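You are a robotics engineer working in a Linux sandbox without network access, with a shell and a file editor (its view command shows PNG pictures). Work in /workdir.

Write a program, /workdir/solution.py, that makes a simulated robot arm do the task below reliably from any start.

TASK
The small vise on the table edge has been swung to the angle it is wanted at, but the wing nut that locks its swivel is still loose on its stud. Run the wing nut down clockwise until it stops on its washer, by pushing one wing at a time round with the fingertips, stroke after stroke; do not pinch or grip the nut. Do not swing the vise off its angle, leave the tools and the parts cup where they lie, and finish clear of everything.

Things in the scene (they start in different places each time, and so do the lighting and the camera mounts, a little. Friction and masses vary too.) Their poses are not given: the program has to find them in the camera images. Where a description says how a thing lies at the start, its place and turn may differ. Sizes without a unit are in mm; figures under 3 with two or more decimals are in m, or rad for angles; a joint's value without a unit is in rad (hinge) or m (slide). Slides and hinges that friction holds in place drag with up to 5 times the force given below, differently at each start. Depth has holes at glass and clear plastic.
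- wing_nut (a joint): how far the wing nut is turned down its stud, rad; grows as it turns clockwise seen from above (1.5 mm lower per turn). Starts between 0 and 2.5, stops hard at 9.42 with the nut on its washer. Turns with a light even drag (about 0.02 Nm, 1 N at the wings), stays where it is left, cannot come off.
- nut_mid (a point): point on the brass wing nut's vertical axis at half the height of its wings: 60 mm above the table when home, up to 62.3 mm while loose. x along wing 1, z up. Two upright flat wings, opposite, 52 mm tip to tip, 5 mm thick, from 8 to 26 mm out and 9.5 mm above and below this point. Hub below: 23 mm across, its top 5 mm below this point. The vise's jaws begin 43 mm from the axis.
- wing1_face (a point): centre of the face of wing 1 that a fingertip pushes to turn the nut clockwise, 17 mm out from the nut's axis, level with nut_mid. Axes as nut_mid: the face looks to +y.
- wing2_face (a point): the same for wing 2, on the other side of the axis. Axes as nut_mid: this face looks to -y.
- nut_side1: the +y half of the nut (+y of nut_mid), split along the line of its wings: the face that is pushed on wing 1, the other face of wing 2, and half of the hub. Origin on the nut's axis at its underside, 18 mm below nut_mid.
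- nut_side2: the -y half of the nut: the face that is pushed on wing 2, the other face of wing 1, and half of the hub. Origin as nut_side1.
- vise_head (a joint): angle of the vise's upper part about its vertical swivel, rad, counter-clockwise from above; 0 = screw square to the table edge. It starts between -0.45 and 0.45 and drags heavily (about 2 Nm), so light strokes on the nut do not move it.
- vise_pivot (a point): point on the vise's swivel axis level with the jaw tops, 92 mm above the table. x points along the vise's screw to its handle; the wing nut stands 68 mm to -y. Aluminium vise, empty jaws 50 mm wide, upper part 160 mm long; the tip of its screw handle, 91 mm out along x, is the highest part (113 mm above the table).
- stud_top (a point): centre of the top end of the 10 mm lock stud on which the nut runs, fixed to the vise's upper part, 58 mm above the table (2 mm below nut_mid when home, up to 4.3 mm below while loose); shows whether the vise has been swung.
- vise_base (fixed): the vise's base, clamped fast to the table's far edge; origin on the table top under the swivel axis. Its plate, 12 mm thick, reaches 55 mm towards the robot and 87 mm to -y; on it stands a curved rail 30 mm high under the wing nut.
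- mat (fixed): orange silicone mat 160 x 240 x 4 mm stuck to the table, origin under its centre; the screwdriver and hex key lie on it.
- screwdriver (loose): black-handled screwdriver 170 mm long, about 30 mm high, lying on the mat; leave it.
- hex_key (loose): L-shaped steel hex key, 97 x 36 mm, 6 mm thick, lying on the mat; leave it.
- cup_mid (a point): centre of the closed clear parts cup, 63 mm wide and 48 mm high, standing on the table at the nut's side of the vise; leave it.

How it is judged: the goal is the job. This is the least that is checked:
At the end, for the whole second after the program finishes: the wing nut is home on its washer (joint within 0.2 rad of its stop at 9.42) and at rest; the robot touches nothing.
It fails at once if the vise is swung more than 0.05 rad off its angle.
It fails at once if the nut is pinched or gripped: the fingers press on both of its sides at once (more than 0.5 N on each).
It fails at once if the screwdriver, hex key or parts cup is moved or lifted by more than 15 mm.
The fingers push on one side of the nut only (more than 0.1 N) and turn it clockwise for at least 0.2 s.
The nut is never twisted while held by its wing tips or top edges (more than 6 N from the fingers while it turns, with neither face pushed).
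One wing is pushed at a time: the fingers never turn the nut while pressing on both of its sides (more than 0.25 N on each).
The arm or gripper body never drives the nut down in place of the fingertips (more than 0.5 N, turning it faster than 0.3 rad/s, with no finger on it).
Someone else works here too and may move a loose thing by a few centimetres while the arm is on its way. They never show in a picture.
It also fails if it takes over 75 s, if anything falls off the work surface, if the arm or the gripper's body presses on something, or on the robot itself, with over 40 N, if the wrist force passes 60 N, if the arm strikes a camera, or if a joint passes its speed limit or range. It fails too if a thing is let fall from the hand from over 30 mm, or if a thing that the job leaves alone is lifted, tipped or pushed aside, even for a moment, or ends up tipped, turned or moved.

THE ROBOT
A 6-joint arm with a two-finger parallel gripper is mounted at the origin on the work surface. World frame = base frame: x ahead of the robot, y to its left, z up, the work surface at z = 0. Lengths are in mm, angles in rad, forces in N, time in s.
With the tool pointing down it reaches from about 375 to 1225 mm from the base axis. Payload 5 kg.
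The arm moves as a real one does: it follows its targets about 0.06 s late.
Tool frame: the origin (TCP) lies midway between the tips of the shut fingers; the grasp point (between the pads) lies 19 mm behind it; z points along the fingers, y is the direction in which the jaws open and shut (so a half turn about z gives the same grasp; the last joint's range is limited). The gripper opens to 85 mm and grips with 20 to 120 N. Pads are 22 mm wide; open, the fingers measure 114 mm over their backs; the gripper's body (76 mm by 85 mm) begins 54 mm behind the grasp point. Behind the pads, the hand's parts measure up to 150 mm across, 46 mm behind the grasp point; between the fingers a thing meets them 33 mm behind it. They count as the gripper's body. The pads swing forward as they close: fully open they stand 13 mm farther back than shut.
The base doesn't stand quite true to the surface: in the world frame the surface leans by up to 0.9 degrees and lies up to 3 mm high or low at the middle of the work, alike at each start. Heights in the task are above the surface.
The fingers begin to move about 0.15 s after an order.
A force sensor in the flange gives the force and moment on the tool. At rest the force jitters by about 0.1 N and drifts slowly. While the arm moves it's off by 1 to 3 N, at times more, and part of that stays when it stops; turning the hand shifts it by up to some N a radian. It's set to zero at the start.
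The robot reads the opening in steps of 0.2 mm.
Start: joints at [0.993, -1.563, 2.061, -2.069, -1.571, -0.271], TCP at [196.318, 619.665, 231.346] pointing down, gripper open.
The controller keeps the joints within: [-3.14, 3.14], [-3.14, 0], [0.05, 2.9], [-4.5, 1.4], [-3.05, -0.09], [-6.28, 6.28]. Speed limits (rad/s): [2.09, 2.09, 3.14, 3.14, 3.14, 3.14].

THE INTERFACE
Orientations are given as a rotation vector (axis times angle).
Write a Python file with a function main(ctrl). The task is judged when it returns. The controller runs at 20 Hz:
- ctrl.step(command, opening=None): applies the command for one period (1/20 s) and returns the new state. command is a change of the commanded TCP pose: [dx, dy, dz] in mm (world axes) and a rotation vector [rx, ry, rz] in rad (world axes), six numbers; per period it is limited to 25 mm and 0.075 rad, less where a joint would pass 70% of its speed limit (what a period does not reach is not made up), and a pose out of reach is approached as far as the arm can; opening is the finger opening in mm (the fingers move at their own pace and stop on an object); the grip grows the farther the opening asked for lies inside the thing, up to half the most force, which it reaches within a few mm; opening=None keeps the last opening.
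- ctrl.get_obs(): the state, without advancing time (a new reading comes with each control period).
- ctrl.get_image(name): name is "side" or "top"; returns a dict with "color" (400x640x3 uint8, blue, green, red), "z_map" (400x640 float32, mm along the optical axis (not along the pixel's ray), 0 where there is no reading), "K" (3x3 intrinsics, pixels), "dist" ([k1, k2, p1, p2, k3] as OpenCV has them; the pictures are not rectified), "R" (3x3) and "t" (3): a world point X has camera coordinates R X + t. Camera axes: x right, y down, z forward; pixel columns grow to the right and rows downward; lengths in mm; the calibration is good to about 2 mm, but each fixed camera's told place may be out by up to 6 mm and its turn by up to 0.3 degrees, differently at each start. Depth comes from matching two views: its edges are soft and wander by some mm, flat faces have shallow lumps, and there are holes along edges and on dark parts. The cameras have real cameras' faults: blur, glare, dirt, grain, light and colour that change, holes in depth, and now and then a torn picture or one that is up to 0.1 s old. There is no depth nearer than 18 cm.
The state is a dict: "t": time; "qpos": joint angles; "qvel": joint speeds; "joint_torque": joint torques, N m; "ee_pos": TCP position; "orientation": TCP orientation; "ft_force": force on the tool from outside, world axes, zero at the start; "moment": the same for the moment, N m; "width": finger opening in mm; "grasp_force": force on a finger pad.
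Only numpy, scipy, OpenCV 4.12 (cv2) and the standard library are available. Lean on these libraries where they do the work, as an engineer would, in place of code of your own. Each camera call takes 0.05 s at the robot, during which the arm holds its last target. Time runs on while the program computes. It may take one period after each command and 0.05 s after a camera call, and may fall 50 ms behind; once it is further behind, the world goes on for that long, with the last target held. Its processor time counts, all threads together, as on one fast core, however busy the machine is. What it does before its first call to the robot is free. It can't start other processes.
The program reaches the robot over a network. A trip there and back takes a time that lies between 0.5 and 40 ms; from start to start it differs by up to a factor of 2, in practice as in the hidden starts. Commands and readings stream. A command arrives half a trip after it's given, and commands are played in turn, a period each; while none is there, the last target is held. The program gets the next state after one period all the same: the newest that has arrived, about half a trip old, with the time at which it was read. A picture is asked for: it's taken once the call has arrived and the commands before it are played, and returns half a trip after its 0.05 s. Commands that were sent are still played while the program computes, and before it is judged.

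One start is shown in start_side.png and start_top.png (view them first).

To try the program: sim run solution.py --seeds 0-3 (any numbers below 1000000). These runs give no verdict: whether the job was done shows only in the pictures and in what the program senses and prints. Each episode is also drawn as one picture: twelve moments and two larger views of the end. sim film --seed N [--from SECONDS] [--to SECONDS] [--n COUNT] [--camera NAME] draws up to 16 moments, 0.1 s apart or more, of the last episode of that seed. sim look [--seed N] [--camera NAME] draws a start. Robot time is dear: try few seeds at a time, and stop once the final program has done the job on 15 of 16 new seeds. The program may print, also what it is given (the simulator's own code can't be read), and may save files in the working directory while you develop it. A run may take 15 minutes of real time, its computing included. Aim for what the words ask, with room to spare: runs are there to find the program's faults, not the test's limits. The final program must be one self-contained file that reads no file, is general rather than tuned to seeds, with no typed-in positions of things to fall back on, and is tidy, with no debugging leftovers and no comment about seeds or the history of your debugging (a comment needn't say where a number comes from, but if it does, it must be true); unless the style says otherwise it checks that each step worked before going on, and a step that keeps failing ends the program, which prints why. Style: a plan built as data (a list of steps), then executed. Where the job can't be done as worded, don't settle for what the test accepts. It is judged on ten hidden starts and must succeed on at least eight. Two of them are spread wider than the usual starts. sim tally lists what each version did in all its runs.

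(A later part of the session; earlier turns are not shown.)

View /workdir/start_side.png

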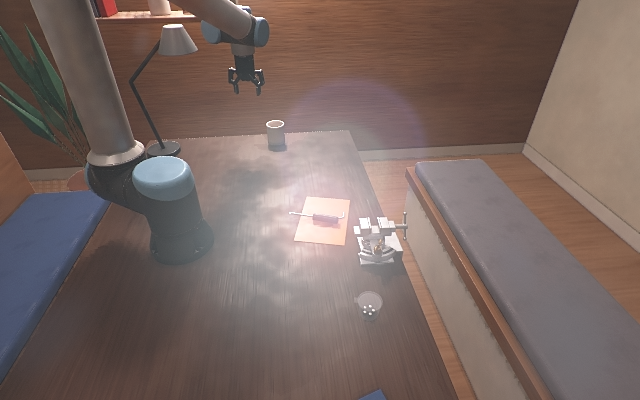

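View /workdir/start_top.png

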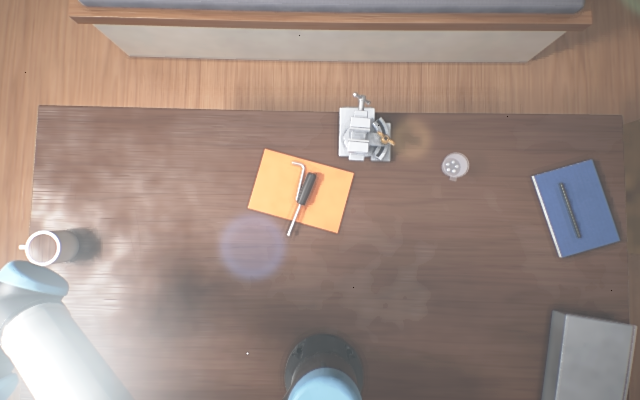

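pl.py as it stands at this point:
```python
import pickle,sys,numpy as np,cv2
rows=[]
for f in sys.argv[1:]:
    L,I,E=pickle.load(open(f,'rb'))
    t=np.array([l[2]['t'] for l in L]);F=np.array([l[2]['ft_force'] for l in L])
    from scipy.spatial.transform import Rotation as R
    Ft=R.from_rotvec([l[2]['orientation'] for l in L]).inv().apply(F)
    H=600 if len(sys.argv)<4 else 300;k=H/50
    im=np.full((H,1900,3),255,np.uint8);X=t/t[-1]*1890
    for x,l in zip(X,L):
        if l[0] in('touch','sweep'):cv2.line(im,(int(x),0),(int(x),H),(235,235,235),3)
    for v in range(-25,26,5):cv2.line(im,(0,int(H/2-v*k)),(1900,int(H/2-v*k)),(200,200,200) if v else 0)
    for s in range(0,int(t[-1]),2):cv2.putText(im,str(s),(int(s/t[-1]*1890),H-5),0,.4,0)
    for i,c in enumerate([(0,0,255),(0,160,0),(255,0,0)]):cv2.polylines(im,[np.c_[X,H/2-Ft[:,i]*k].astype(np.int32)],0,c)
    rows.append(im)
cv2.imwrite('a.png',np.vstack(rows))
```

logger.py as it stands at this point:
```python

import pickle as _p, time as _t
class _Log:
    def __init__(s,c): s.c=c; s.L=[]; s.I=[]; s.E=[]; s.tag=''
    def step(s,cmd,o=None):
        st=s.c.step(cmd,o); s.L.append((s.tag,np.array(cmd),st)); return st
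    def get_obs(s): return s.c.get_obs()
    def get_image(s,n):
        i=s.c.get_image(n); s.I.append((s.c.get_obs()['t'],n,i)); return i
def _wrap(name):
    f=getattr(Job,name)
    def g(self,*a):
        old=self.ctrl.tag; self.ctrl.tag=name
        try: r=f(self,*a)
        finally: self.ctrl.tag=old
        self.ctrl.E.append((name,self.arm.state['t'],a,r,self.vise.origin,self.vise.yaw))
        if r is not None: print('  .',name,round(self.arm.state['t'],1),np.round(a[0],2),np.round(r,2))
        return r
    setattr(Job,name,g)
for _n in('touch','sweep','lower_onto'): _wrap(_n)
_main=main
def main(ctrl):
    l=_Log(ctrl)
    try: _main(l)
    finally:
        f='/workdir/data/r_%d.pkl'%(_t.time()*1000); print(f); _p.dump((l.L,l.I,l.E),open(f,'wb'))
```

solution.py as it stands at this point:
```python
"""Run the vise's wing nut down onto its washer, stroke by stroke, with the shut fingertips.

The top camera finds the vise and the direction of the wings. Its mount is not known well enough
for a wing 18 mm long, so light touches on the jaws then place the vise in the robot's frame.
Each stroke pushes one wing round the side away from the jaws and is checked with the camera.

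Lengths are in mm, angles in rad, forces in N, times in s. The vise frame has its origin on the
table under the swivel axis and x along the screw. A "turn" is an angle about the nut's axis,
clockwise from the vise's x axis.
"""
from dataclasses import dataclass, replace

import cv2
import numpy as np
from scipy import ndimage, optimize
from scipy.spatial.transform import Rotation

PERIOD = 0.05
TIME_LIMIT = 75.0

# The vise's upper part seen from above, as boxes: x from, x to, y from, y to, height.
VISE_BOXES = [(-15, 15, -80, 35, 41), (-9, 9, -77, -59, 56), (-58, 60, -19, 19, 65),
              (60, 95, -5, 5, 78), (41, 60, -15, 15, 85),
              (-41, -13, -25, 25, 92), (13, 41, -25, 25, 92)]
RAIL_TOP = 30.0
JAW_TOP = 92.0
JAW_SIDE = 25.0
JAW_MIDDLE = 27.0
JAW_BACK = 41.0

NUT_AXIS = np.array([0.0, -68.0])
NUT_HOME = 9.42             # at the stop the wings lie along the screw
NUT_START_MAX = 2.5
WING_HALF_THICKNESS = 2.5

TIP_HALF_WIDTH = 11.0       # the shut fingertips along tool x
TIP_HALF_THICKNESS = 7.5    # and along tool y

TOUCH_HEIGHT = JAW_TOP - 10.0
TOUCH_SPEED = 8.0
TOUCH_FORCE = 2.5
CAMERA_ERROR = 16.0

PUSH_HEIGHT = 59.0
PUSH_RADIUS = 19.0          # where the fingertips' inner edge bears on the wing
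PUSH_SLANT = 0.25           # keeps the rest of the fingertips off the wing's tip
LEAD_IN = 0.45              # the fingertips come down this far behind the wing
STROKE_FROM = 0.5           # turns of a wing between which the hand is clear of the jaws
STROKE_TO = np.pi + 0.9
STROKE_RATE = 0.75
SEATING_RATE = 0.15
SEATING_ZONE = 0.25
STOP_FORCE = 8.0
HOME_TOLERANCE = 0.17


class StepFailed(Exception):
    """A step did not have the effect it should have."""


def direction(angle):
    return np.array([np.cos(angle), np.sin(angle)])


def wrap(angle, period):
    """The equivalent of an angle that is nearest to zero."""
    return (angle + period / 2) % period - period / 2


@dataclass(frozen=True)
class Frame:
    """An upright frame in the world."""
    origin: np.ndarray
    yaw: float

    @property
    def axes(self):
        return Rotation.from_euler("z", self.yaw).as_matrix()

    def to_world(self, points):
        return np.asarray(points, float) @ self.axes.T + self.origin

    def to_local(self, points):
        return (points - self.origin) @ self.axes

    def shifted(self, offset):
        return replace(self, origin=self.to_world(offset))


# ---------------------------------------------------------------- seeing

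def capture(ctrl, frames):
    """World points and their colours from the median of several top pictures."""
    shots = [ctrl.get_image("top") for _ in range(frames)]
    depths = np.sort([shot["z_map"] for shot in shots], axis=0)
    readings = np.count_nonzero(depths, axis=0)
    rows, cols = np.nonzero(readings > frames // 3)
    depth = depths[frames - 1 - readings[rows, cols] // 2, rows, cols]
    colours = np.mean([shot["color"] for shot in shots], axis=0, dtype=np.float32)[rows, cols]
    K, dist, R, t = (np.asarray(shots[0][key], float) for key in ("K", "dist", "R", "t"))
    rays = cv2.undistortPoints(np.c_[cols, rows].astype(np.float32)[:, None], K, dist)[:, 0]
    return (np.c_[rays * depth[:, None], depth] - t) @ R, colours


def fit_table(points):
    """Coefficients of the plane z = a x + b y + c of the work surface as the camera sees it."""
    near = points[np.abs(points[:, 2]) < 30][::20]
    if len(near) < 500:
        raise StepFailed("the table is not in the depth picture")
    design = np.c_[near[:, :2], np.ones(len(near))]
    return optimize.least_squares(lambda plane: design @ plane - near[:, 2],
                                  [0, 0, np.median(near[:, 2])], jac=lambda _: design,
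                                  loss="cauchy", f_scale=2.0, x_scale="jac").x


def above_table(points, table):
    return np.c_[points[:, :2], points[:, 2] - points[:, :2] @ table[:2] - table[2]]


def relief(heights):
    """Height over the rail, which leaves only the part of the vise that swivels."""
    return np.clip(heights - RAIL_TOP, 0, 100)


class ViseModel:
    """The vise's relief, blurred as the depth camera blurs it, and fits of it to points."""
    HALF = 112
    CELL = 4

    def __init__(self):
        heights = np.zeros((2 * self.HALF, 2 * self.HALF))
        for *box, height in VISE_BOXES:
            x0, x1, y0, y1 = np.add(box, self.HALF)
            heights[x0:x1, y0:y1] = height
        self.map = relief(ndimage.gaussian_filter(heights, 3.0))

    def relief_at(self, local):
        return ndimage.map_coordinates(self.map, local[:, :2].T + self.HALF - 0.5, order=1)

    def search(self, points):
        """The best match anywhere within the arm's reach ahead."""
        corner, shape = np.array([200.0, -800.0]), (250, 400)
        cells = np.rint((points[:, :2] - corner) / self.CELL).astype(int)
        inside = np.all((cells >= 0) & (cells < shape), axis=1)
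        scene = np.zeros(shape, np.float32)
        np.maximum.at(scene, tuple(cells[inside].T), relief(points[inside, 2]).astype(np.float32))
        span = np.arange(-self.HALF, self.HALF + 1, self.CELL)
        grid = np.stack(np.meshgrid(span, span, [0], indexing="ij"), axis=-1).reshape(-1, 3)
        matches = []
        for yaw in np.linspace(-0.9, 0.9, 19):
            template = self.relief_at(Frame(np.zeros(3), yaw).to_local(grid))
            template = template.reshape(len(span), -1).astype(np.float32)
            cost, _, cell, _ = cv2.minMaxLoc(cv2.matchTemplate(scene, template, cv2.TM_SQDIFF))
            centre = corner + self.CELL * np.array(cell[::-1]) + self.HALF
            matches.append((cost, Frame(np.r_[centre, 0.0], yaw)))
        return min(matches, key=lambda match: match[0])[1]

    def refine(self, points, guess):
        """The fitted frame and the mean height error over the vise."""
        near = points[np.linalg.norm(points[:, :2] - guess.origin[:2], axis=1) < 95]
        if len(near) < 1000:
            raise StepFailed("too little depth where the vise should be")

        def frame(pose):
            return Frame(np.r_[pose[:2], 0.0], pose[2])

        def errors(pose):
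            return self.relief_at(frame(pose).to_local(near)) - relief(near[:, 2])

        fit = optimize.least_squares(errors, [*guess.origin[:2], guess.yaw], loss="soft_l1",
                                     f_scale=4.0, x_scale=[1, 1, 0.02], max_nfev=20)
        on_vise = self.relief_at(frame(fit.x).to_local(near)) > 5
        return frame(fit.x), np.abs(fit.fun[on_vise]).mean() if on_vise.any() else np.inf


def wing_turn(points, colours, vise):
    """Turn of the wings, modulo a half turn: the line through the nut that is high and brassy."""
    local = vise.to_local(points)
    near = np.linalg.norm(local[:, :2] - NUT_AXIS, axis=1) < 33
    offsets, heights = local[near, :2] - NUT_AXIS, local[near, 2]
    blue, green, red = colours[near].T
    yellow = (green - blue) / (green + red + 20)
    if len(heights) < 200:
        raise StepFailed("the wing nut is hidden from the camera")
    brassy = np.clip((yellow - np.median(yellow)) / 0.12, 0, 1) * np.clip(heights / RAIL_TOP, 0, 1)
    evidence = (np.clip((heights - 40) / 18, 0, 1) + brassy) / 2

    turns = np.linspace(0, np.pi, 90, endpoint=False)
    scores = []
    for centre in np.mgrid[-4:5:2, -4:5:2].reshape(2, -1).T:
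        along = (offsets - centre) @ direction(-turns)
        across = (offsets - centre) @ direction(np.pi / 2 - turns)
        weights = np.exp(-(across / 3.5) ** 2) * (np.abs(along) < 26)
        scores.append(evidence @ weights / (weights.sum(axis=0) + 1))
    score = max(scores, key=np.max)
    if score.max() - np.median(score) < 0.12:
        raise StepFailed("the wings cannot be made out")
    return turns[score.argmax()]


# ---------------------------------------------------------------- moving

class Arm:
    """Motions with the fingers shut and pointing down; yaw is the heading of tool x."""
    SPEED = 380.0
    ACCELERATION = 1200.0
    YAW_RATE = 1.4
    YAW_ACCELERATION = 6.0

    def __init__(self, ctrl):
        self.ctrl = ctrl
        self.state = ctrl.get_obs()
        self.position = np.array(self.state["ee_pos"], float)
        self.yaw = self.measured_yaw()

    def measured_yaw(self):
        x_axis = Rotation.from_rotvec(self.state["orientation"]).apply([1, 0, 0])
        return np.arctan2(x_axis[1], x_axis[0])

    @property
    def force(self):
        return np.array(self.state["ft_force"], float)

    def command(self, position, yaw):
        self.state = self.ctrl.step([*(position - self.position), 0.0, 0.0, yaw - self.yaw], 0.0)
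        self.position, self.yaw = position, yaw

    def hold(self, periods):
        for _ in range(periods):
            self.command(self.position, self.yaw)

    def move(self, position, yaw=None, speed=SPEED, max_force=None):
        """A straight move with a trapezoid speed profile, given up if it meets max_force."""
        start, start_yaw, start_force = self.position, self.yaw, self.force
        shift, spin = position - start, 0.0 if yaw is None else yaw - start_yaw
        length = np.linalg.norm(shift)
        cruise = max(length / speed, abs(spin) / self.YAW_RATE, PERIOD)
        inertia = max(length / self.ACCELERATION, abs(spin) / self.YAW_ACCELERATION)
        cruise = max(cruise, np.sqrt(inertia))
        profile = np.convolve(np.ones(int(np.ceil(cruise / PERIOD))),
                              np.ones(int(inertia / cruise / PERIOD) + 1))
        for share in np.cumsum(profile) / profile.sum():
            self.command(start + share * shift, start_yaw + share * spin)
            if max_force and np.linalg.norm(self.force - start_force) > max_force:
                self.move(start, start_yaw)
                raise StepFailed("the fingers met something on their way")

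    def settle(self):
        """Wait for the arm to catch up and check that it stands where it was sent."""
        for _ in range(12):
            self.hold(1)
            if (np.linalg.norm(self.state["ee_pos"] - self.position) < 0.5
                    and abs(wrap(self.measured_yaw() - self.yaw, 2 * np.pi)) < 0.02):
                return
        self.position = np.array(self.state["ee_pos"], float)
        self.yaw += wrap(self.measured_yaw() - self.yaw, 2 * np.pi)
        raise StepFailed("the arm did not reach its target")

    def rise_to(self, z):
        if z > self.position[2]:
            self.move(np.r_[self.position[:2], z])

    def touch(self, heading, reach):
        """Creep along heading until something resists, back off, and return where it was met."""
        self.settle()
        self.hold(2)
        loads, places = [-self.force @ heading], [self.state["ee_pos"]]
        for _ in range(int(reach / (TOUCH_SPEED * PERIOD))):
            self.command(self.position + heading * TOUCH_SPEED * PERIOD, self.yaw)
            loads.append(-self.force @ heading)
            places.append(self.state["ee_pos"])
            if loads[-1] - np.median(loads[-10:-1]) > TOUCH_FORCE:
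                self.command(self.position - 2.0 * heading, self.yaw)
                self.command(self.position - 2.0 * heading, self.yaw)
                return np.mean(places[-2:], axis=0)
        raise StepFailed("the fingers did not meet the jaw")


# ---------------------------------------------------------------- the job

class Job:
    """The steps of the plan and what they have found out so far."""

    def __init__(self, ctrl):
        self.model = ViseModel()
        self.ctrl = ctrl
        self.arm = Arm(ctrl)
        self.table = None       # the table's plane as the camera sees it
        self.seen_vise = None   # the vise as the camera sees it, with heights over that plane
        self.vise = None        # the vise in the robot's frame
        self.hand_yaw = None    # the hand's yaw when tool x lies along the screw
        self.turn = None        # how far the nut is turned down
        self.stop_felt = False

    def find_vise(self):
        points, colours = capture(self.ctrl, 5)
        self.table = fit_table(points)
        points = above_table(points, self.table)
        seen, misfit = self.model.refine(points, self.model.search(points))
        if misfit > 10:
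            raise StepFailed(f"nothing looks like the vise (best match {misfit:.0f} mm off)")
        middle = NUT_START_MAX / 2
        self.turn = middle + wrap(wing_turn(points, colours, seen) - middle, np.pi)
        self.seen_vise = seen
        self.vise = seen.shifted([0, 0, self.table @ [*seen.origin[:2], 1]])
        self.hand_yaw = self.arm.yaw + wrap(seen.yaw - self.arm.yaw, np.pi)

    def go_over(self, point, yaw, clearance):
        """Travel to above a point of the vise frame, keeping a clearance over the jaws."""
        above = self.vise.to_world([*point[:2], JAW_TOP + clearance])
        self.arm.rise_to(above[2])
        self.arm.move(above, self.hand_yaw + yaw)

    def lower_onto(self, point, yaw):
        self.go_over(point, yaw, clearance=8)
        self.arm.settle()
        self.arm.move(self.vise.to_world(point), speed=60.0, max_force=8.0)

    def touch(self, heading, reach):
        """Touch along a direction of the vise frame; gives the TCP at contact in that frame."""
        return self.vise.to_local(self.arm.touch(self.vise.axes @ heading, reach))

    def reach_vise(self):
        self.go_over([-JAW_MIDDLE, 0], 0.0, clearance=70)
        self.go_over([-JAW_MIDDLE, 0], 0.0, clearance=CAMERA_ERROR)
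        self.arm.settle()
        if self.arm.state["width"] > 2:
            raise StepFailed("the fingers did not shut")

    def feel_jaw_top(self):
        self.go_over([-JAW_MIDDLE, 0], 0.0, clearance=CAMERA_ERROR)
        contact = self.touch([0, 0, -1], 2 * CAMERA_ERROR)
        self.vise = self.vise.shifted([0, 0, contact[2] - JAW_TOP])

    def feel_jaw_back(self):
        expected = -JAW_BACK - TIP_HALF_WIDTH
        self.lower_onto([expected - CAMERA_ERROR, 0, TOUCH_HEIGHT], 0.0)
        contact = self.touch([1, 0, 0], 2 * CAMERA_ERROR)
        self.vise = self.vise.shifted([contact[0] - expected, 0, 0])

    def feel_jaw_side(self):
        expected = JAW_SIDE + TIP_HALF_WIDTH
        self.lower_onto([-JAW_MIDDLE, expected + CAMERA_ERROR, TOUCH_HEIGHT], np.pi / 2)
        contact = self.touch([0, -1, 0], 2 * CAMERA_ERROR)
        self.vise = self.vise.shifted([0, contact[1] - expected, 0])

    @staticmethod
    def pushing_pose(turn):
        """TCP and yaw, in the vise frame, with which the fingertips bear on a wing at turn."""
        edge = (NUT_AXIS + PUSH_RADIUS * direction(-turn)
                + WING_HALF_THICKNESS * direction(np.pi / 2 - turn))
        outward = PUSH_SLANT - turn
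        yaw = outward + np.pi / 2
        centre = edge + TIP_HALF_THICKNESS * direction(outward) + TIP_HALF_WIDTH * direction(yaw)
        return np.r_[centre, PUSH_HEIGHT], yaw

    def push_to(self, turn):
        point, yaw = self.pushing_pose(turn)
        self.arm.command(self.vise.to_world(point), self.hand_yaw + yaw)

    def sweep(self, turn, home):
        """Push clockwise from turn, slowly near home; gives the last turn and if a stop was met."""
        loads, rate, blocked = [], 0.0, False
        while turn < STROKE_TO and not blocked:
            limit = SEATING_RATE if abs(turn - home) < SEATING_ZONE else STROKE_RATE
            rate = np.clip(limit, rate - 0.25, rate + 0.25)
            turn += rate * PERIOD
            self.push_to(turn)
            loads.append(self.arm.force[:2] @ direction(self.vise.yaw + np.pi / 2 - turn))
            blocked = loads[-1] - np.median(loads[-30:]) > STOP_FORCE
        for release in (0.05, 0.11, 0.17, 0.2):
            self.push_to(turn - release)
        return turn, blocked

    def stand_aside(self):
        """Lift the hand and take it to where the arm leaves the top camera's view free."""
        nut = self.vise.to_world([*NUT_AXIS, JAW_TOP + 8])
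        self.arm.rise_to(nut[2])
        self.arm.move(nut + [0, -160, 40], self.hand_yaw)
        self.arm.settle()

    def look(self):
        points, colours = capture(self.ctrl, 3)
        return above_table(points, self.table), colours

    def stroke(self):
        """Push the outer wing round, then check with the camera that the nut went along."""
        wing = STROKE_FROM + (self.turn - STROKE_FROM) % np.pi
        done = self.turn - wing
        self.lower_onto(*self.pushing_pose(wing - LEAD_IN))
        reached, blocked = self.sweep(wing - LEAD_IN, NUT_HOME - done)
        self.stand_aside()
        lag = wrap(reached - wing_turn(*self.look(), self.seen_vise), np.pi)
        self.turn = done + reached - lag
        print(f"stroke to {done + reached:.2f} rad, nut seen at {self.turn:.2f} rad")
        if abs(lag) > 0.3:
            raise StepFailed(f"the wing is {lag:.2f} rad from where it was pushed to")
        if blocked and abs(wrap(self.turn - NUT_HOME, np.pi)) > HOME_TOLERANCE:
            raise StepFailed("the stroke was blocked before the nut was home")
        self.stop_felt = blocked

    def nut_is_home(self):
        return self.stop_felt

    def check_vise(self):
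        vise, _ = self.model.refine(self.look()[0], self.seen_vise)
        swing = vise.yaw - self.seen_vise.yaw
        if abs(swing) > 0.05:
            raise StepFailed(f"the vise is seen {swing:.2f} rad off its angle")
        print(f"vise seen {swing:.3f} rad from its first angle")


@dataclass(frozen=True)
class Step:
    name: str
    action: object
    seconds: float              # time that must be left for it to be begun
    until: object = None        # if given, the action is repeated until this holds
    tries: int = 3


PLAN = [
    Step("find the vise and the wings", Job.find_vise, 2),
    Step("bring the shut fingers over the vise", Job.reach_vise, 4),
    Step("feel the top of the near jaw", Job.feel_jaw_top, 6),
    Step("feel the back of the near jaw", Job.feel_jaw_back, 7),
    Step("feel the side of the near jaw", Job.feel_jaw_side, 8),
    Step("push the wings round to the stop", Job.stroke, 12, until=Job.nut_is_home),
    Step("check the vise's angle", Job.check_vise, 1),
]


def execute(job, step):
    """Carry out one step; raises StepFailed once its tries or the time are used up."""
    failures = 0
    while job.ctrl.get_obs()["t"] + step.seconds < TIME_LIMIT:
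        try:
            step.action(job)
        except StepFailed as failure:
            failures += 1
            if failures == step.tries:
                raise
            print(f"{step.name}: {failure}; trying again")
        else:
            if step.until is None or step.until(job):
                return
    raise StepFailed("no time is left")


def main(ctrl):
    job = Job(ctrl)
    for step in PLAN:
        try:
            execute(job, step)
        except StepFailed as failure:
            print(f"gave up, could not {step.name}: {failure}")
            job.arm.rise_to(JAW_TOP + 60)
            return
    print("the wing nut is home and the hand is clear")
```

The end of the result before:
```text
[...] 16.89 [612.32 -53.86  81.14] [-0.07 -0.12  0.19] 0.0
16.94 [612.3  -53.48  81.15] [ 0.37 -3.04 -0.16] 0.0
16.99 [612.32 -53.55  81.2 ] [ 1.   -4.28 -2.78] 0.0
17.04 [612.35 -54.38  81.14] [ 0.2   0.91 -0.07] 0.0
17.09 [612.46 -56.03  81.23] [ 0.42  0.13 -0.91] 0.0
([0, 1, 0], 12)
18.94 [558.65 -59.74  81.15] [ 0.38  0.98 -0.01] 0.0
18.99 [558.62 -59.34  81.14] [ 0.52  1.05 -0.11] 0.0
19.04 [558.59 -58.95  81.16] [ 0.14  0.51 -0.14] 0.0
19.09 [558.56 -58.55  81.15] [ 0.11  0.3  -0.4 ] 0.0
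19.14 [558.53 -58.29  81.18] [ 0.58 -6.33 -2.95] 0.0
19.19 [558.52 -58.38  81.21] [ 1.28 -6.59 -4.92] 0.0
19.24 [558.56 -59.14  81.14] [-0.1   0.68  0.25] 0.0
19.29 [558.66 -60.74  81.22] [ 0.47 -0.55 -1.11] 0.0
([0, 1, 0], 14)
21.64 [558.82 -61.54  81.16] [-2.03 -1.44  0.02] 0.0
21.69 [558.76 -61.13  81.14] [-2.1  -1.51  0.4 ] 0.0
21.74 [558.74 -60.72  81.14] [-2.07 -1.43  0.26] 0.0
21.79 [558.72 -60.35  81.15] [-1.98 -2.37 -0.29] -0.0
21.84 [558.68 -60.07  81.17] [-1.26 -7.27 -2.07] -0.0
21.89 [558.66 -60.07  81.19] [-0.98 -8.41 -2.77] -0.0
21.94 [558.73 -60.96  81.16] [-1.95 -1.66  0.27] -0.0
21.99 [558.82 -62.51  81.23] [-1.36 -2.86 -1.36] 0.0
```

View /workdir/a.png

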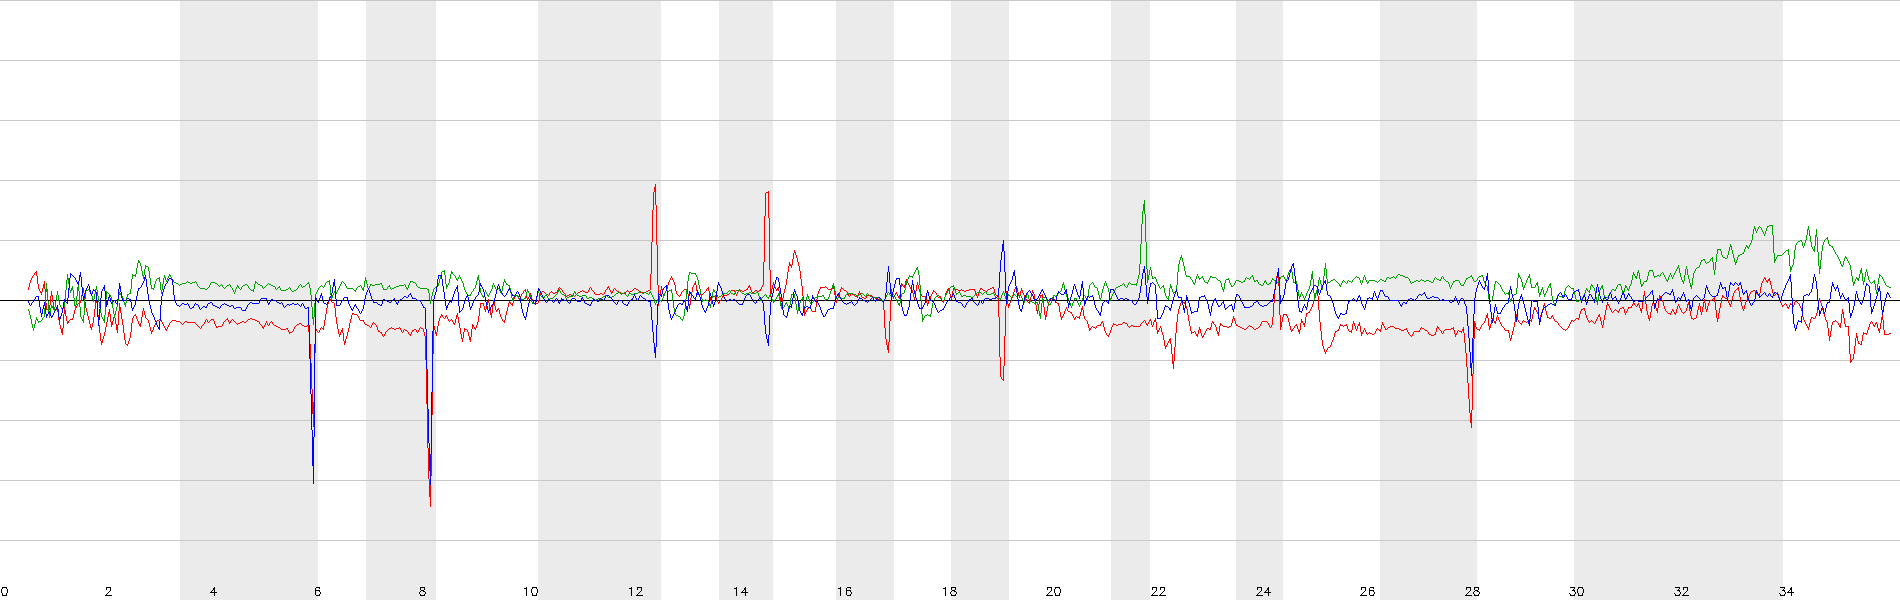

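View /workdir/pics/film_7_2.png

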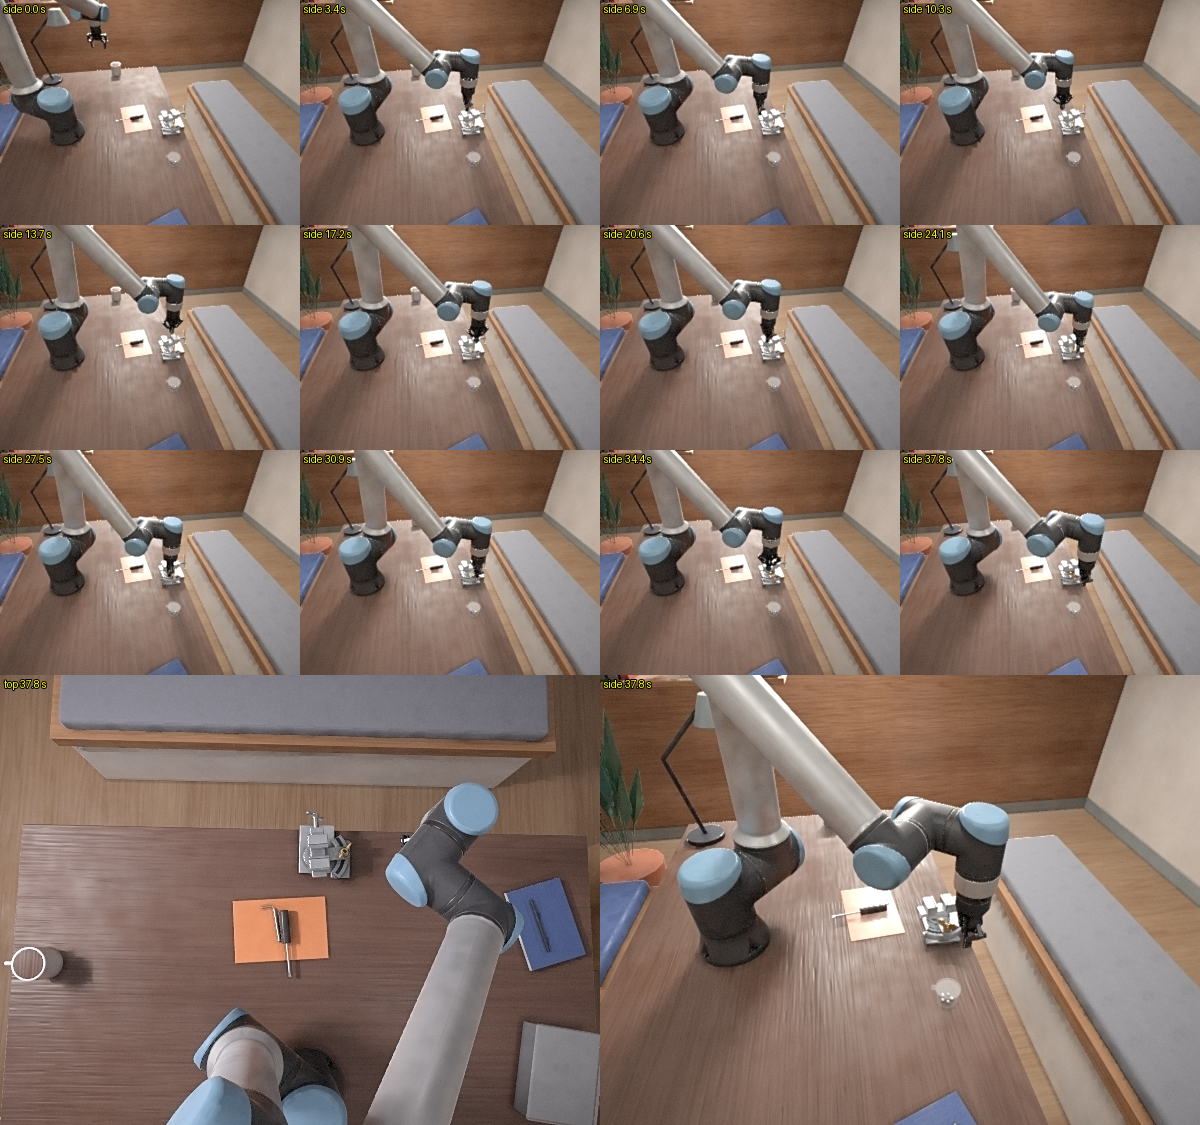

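```bash
cd /workdir; sed -i 's/^JAW_BACK = 41.0/JAW_BACK = 45.0/; s/^TOUCH_SPEED = 8.0/TOUCH_SPEED = 5.0/; s/^TOUCH_FORCE = 2.5/TOUCH_FORCE = 2.5/; s/^STROKE_RATE = 0.75/STROKE_RATE = 0.6/' solution.py
cat > measure.py <<'E'

def _meas(j):
    for s in (1,-1):
        a=wrap(np.pi/2-j.turn,np.pi); d=s*direction(a); print('hub dir',d)
        j.lower_onto([*(NUT_AXIS+d*(22.5+6)),49],a); c=j.touch([*-d,0],14); print('hub',(c[:2]-NUT_AXIS)@d-11)
    for yaw,depth in((1.3,10),(1.0,10),(1.0,3),(0.5,10),(0,3),(0,10),(0,33),(np.pi/2,33)):
        j.lower_onto([-27,25+(19 if depth<20 else 26),92-depth],yaw); c=j.touch([0,-1,0],20); print('support',yaw,depth,c[1]-25)
PLAN[5:]=[Step('m',_meas,1,tries=1)]
E
cat solution.py measure.py logger.py > dev.py; sim run dev.py --seeds 3 | grep -v '^xx'
```

```text
seed 3: ran (54.03 s, 0.17 s of it while the program computed)
  peaks (forces smoothed over 0.04 s; joint_speed as a share of its limit): {'wrist_N': 10.14, 'joint_speed': 0.49}
  printed:
      . touch 7.8 [ 0  0 -1] [-26.99  -0.    88.22]
      . touch 12.4 [1 0 0] [-55.56  -0.    81.95]
      . touch 17.5 [ 0 -1  0] [-26.99  38.52  82.01]
    hub dir [0.88294759 0.46947156]
      . touch 21.3 [-0.88 -0.47  0.  ] [ 19.88 -57.44  49.02]
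    hub 11.511743547185375
    hub dir [-0.88294759 -0.46947156]
      . touch 25.0 [0.88 0.47 0.  ] [-18.99 -78.08  48.98]
    hub 10.497476571385452
      . touch 28.5 [ 0 -1  0] [-27.01  37.26  81.99]
    support 1.3 10 12.25696098331261
      . touch 31.3 [ 0 -1  0] [-27.    37.56  82.01]
    support 1.0 10 12.562015569721027
      . touch 33.8 [ 0 -1  0] [-27.    36.78  89.01]
    support 1.0 3 11.777506285969984
      . touch 36.4 [ 0 -1  0] [-27.03  38.83  81.99]
    support 0.5 10 13.829914361818837
      . touch 40.5 [ 0 -1  0] [-27.01  31.55  88.99]
    support 0 3 6.551658067530408
      . touch 42.9 [ 0 -1  0] [-27.03  37.77  82.  ]
    support 0 10 12.772512596061674
      . touch 46.9 [ 0 -1  0] [-27.    39.04  59.01]
    support 0 33 14.03656514201164
      . touch 52.7 [ 0 -1  0] [-27.03  36.04  59.  ]
    support 1.5707963267948966 33 11.043980182112414
    the wing nut is home and the hand is clear
    /workdir/data/r_1799216484343.pkl
seed 3 drawn, picture: /workdir/pics/film_8_3.png
1 run
```

```bash
cd /workdir; cat > ed.py <<'E'
s=open('solution.py').read()
def r(a,b):
    global s
    assert s.count(a)==1,a
    s=s.replace(a,b)
def between(a,b,new):
    global s
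    i=s.index(a);j=s.index(b,i);s=s[:i]+new+s[j:]
r("# The vise's upper part seen from above, as boxes: x from, x to, y from, y to, height.","# The vise's upper part as it shows in depth, in boxes: x from, x to, y from, y to, height.")
r("TIP_HALF_THICKNESS = 7.5","TIP_HALF_THICKNESS = 6.5")
r("CAMERA_ERROR = 16.0\n","CAMERA_ERROR = 18.0         # allowance for the camera's error across the table\nTABLE_ERROR = 12.0          # allowance for the table's height under the vise\n")
r("PUSH_HEIGHT = 59.0","PUSH_HEIGHT = 58.0")
r("STROKE_FROM = 0.5 ","STROKE_FROM = 0.3 ");r("np.pi + 0.9","np.pi + 0.7")
r("STOP_FORCE = 8.0\nHOME_TOLERANCE = 0.17\n","RELEASE = 0.2               # the fingertips back off this far after a push\nSTOP_FORCE = 10.0           # twice the heaviest drag of the nut\nHOME_TOLERANCE = 0.15\nWING_TOLERANCE = 0.3        # between where a wing was pushed to and where it is seen\n")
between("    def touch(self, heading, reach):\n        \"\"\"Creep","\n\n# ---------------------------------------------------------------- the job",'''    def creep(self, heading, end):
        """Creep along heading until something resists, back off, and give where it was met."""
        self.settle()
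        self.hold(2)
        loads, places = [-self.force @ heading], [self.state["ee_pos"]]
        while (end - self.position) @ heading > 0:
            self.command(self.position + heading * TOUCH_SPEED * PERIOD, self.yaw)
            loads.append(-self.force @ heading)
            places.append(self.state["ee_pos"])
            if loads[-1] - np.median(loads[-10:-1]) > TOUCH_FORCE:
                for back in (1.5, 0.7):
                    self.command(self.position - back * heading, self.yaw)
                return np.mean(places[-2:], axis=0)
        raise StepFailed("the fingers met nothing")

    def touch(self, heading, reach):
        """The TCP at a contact along heading that is felt twice in the same place."""
        end = self.position + reach * heading
        contact = self.creep(heading, end)
        for _ in range(4):
            previous, contact = contact, self.creep(heading, end)
            if np.linalg.norm(contact - previous) < 0.6:
                return contact
        raise StepFailed("the contact could not be felt twice in one place")
''')
r("        self.seen_vise = seen\n        self.vise = seen.shifted([0, 0, self.table @ [*seen.origin[:2], 1]])\n","        self.seen_vise = self.vise = seen\n")
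s=s.replace("clearance=CAMERA_ERROR","clearance=TABLE_ERROR")
r("[0, 0, -1], 2 * CAMERA_ERROR","[0, 0, -1], 2 * TABLE_ERROR")
between("    def sweep(","    def stand_aside",'''    def sweep(self, turn, stop):
        """Push clockwise, slowly near the expected stop; gives the turn reached and if blocked."""
        forces, rate, blocked = [], 0.0, False
        while turn < STROKE_TO and not blocked:
            limit = SEATING_RATE if abs(turn - stop) < SEATING_ZONE else STROKE_RATE
            rate = np.clip(limit, rate - 0.25, rate + 0.25)
            turn += rate * PERIOD
            self.push_to(turn)
            forces.append(self.arm.force)
            blocked = np.linalg.norm(forces[-1] - np.median(forces[-30:], axis=0)) > STOP_FORCE
        for back in np.linspace(0, RELEASE, 4)[1:]:
            self.push_to(turn - back)
        return turn, blocked

''')
between("        reached, blocked = self.sweep(","    def nut_is_home",'''        reached, blocked = self.sweep(wing - LEAD_IN, stop=NUT_HOME - done)
        if blocked:     # a real stop is there for a second push too
            reached, blocked = self.sweep(reached - RELEASE, stop=reached)
        self.turn = done + max(reached, wing)
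        self.stand_aside()
        lag = wrap(self.turn - wing_turn(*self.look(), self.seen_vise), np.pi)
        print(f"stroke to {self.turn:.2f} rad, wings seen at {self.turn - lag:.2f} rad")
        if abs(lag) > WING_TOLERANCE:
            self.turn -= lag
            raise StepFailed(f"the wing is {lag:.2f} rad from where it was pushed to")
        if blocked and abs(wrap(self.turn - NUT_HOME, np.pi)) > HOME_TOLERANCE:
            raise StepFailed("the stroke was blocked before the nut was home")
        self.stop_felt = blocked

''')
open('solution.py','w').write(s)
E
python3 ed.py; mkdir old; mv data/r_* old; cat solution.py logger.py > dev.py; sim run dev.py --seeds 0-3; python3 pl.py data/r_*
```

View /workdir/a.png

```text
seed 0: stopped at 22.38 s: the program stopped with an error, or used up its computing time (22.38 s, 0.16 s of it while the program computed)
  peaks (forces smoothed over 0.04 s; joint_speed as a share of its limit): {'wrist_N': 13.33, 'joint_speed': 0.41}
  printed:
    Traceback (most recent call last):
      File "/workdir/dev.py", line 498, in main
        try: _main(l)
             ~~~~~^^^
      File "/workdir/dev.py", line 469, in main
        execute(job, step)
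        ~~~~~~~^^^^^^^^^^^
      File "/workdir/dev.py", line 453, in execute
        step.action(job)
        ~~~~~~~~~~~^^^^^
      File "/workdir/dev.py", line 403, in stroke
        reached, blocked = self.sweep(wing - LEAD_IN, stop=NUT_HOME - done)
                           ~~~~~~~~~~^^^^^^^^^^^^^^^^^^^^^^^^^^^^^^^^^^^^^^
    TypeError: _wrap.<locals>.g() got an unexpected keyword argument 'stop'
      . touch 7.2 [ 0  0 -1] [-26.99  -0.    90.27]
      . touch 12.5 [1 0 0] [-5.781e+01  3.000e-02  8.198e+01]
      . touch 19.3 [ 0 -1  0] [-27.    35.79  82.01]
    /workdir/data/r_1799216616374.pkl
seed 1: stopped at 25.31 s: the program stopped with an error, or used up its computing time (25.31 s, 0.16 s of it while the program computed)
  peaks (forces smoothed over 0.04 s; joint_speed as a share of its limit): {'wrist_N': 15.59, 'joint_speed': 0.41}
  printed:
    Traceback (most recent call last):
      File "/workdir/dev.py", line 498, in main
        try: _main(l)
             ~~~~~^^^
      File "/workdir/dev.py", line 469, in main
        execute(job, step)
        ~~~~~~~^^^^^^^^^^^
      File "/workdir/dev.py", line 453, in execute
        step.action(job)
        ~~~~~~~~~~~^^^^^
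      File "/workdir/dev.py", line 403, in stroke
        reached, blocked = self.sweep(wing - LEAD_IN, stop=NUT_HOME - done)
                           ~~~~~~~~~~^^^^^^^^^^^^^^^^^^^^^^^^^^^^^^^^^^^^^^
    TypeError: _wrap.<locals>.g() got an unexpected keyword argument 'stop'
      . touch 7.0 [ 0  0 -1] [-2.698e+01 -1.000e-02  9.021e+01]
      . touch 14.6 [1 0 0] [-4.644e+01 -1.000e-02  8.198e+01]
      . touch 22.9 [ 0 -1  0] [-27.01  27.98  82.  ]
    /workdir/data/r_1799216621451.pkl
seed 2: stopped at 20.30 s: the program stopped with an error, or used up its computing time (20.3 s, 0.16 s of it while the program computed)
  peaks (forces smoothed over 0.04 s; joint_speed as a share of its limit): {'wrist_N': 14.46, 'joint_speed': 0.4}
  printed:
    Traceback (most recent call last):
      File "/workdir/dev.py", line 498, in main
        try: _main(l)
             ~~~~~^^^
      File "/workdir/dev.py", line 469, in main
        execute(job, step)
        ~~~~~~~^^^^^^^^^^^
      File "/workdir/dev.py", line 453, in execute
        step.action(job)
        ~~~~~~~~~~~^^^^^
      File "/workdir/dev.py", line 403, in stroke
        reached, blocked = self.sweep(wing - LEAD_IN, stop=NUT_HOME - done)
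                           ~~~~~~~~~~^^^^^^^^^^^^^^^^^^^^^^^^^^^^^^^^^^^^^^
    TypeError: _wrap.<locals>.g() got an unexpected keyword argument 'stop'
      . touch 7.1 [ 0  0 -1] [-2.697e+01 -1.000e-02  9.096e+01]
      . touch 11.7 [1 0 0] [-6.095e+01  2.000e-02  8.198e+01]
      . touch 18.2 [ 0 -1  0] [-27.    36.96  82.  ]
    /workdir/data/r_1799216614592.pkl
seed 3: stopped at 20.77 s: the program stopped with an error, or used up its computing time (20.77 s, 0.17 s of it while the program computed)
  peaks (forces smoothed over 0.04 s; joint_speed as a share of its limit): {'wrist_N': 17.53, 'joint_speed': 0.49}
  printed:
    Traceback (most recent call last):
      File "/workdir/dev.py", line 498, in main
        try: _main(l)
             ~~~~~^^^
      File "/workdir/dev.py", line 469, in main
        execute(job, step)
        ~~~~~~~^^^^^^^^^^^
      File "/workdir/dev.py", line 453, in execute
        step.action(job)
        ~~~~~~~~~~~^^^^^
      File "/workdir/dev.py", line 403, in stroke
        reached, blocked = self.sweep(wing - LEAD_IN, stop=NUT_HOME - done)
                           ~~~~~~~~~~^^^^^^^^^^^^^^^^^^^^^^^^^^^^^^^^^^^^^^
    TypeError: _wrap.<locals>.g() got an unexpected keyword argument 'stop'
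      . touch 7.1 [ 0  0 -1] [-2.696e+01 -1.000e-02  9.098e+01]
      . touch 12.8 [1 0 0] [-5.568e+01 -1.000e-02  8.199e+01]
      . touch 19.0 [ 0 -1  0] [-27.    38.48  82.  ]
    /workdir/data/r_1799216615029.pkl
seed 0 drawn, picture: /workdir/pics/film_12_0.png
seed 1 drawn, picture: /workdir/pics/film_12_1.png
seed 2 drawn, picture: /workdir/pics/film_12_2.png
seed 3 drawn, picture: /workdir/pics/film_12_3.png
4 run
```

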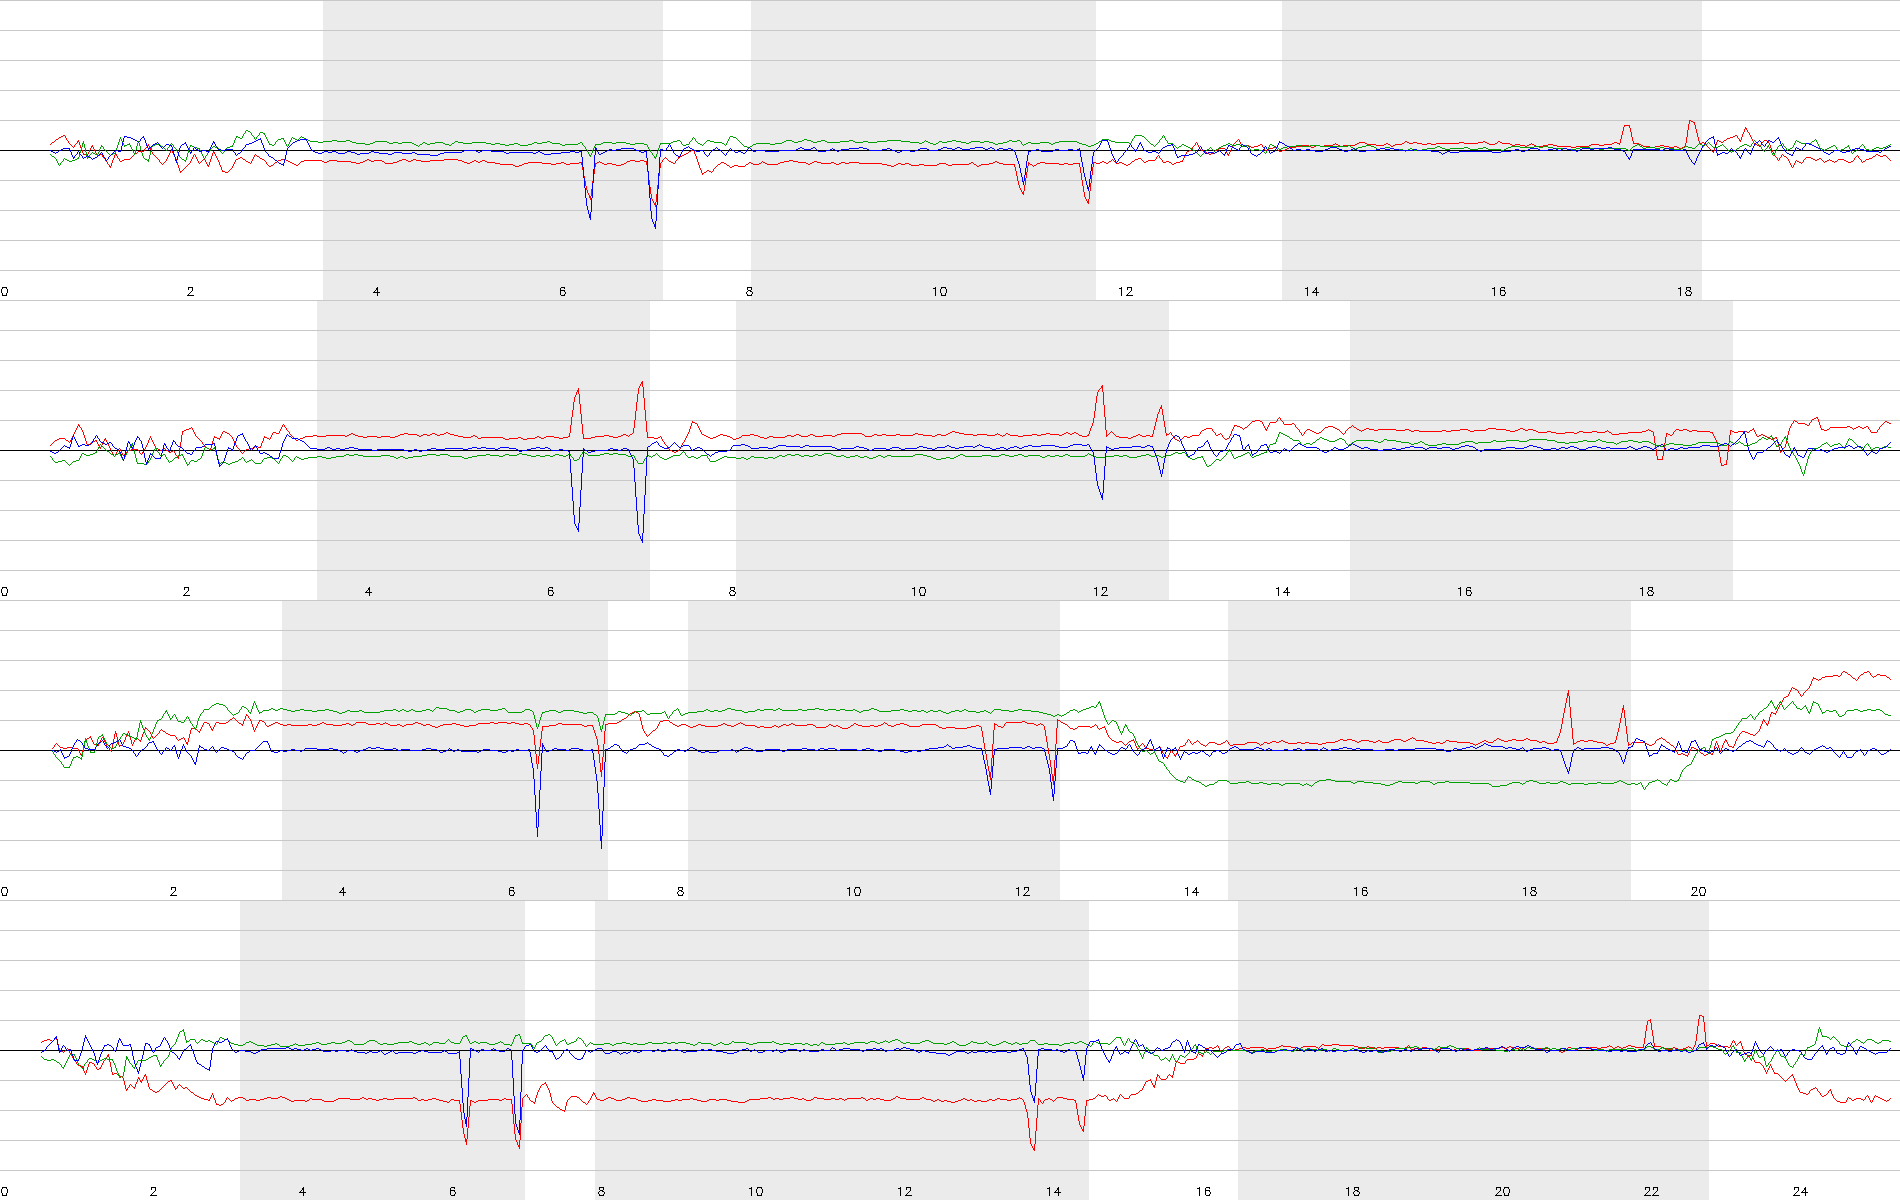

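```bash
cd /workdir; sed -i 's/def g(self,\*a)/def g(self,*a,**k)/; s/f(self,\*a)/f(self,*a,**k)/' logger.py; sed -i 's/forces\[-30:\]/forces[-20:]/' solution.py; mv data/r_* old; cat solution.py logger.py > dev.py; sim run dev.py --seeds 0-1; python3 pl.py data/r_*
```

View /workdir/a.png

```text
seed 0: ran (62.23 s, 0.62 s of it while the program computed)
  peaks (forces smoothed over 0.04 s; joint_speed as a share of its limit): {'wrist_N': 17.59, 'joint_speed': 0.51}
  printed:
      . touch 7.2 [ 0  0 -1] [-26.99  -0.    90.27]
      . touch 12.5 [1 0 0] [-5.781e+01  3.000e-02  8.198e+01]
      . touch 19.3 [ 0 -1  0] [-27.    35.79  82.01]
      . sweep 24.3 2.8 [3.85 0.  ]
    stroke to 0.71 rad, wings seen at 0.59 rad
      . sweep 35.0 0.26 [3.87 0.  ]
    stroke to 3.87 rad, wings seen at 3.77 rad
      . sweep 45.7 0.28 [3.86 0.  ]
    stroke to 7.00 rad, wings seen at 6.91 rad
      . sweep 57.2 0.26 [3.28 1.  ]
      . sweep 58.6 3.08 [3.26 1.  ]
    stroke to 9.54 rad, wings seen at 9.39 rad
    vise seen -0.005 rad from its first angle
    the wing nut is home and the hand is clear
    /workdir/data/r_1799216752595.pkl
seed 1: ran (55.53 s, 0.54 s of it while the program computed)
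  peaks (forces smoothed over 0.04 s; joint_speed as a share of its limit): {'wrist_N': 15.96, 'joint_speed': 0.51}
  printed:
      . touch 7.0 [ 0  0 -1] [-2.698e+01 -1.000e-02  9.021e+01]
      . touch 14.6 [1 0 0] [-4.644e+01 -1.000e-02  8.198e+01]
      . touch 22.9 [ 0 -1  0] [-27.01  27.98  82.  ]
      . sweep 28.7 1.92 [3.85 0.  ]
    stroke to 3.85 rad, wings seen at 3.74 rad
      . sweep 39.3 0.26 [3.87 0.  ]
    stroke to 7.01 rad, wings seen at 6.95 rad
      . sweep 50.6 0.28 [3.25 1.  ]
      . sweep 52.1 3.05 [3.24 1.  ]
    stroke to 9.53 rad, wings seen at 9.42 rad
    vise seen 0.000 rad from its first angle
    the wing nut is home and the hand is clear
    /workdir/data/r_1799216739282.pkl
seed 0 drawn, picture: /workdir/pics/film_14_0.png
seed 1 drawn, picture: /workdir/pics/film_14_1.png
2 run
```

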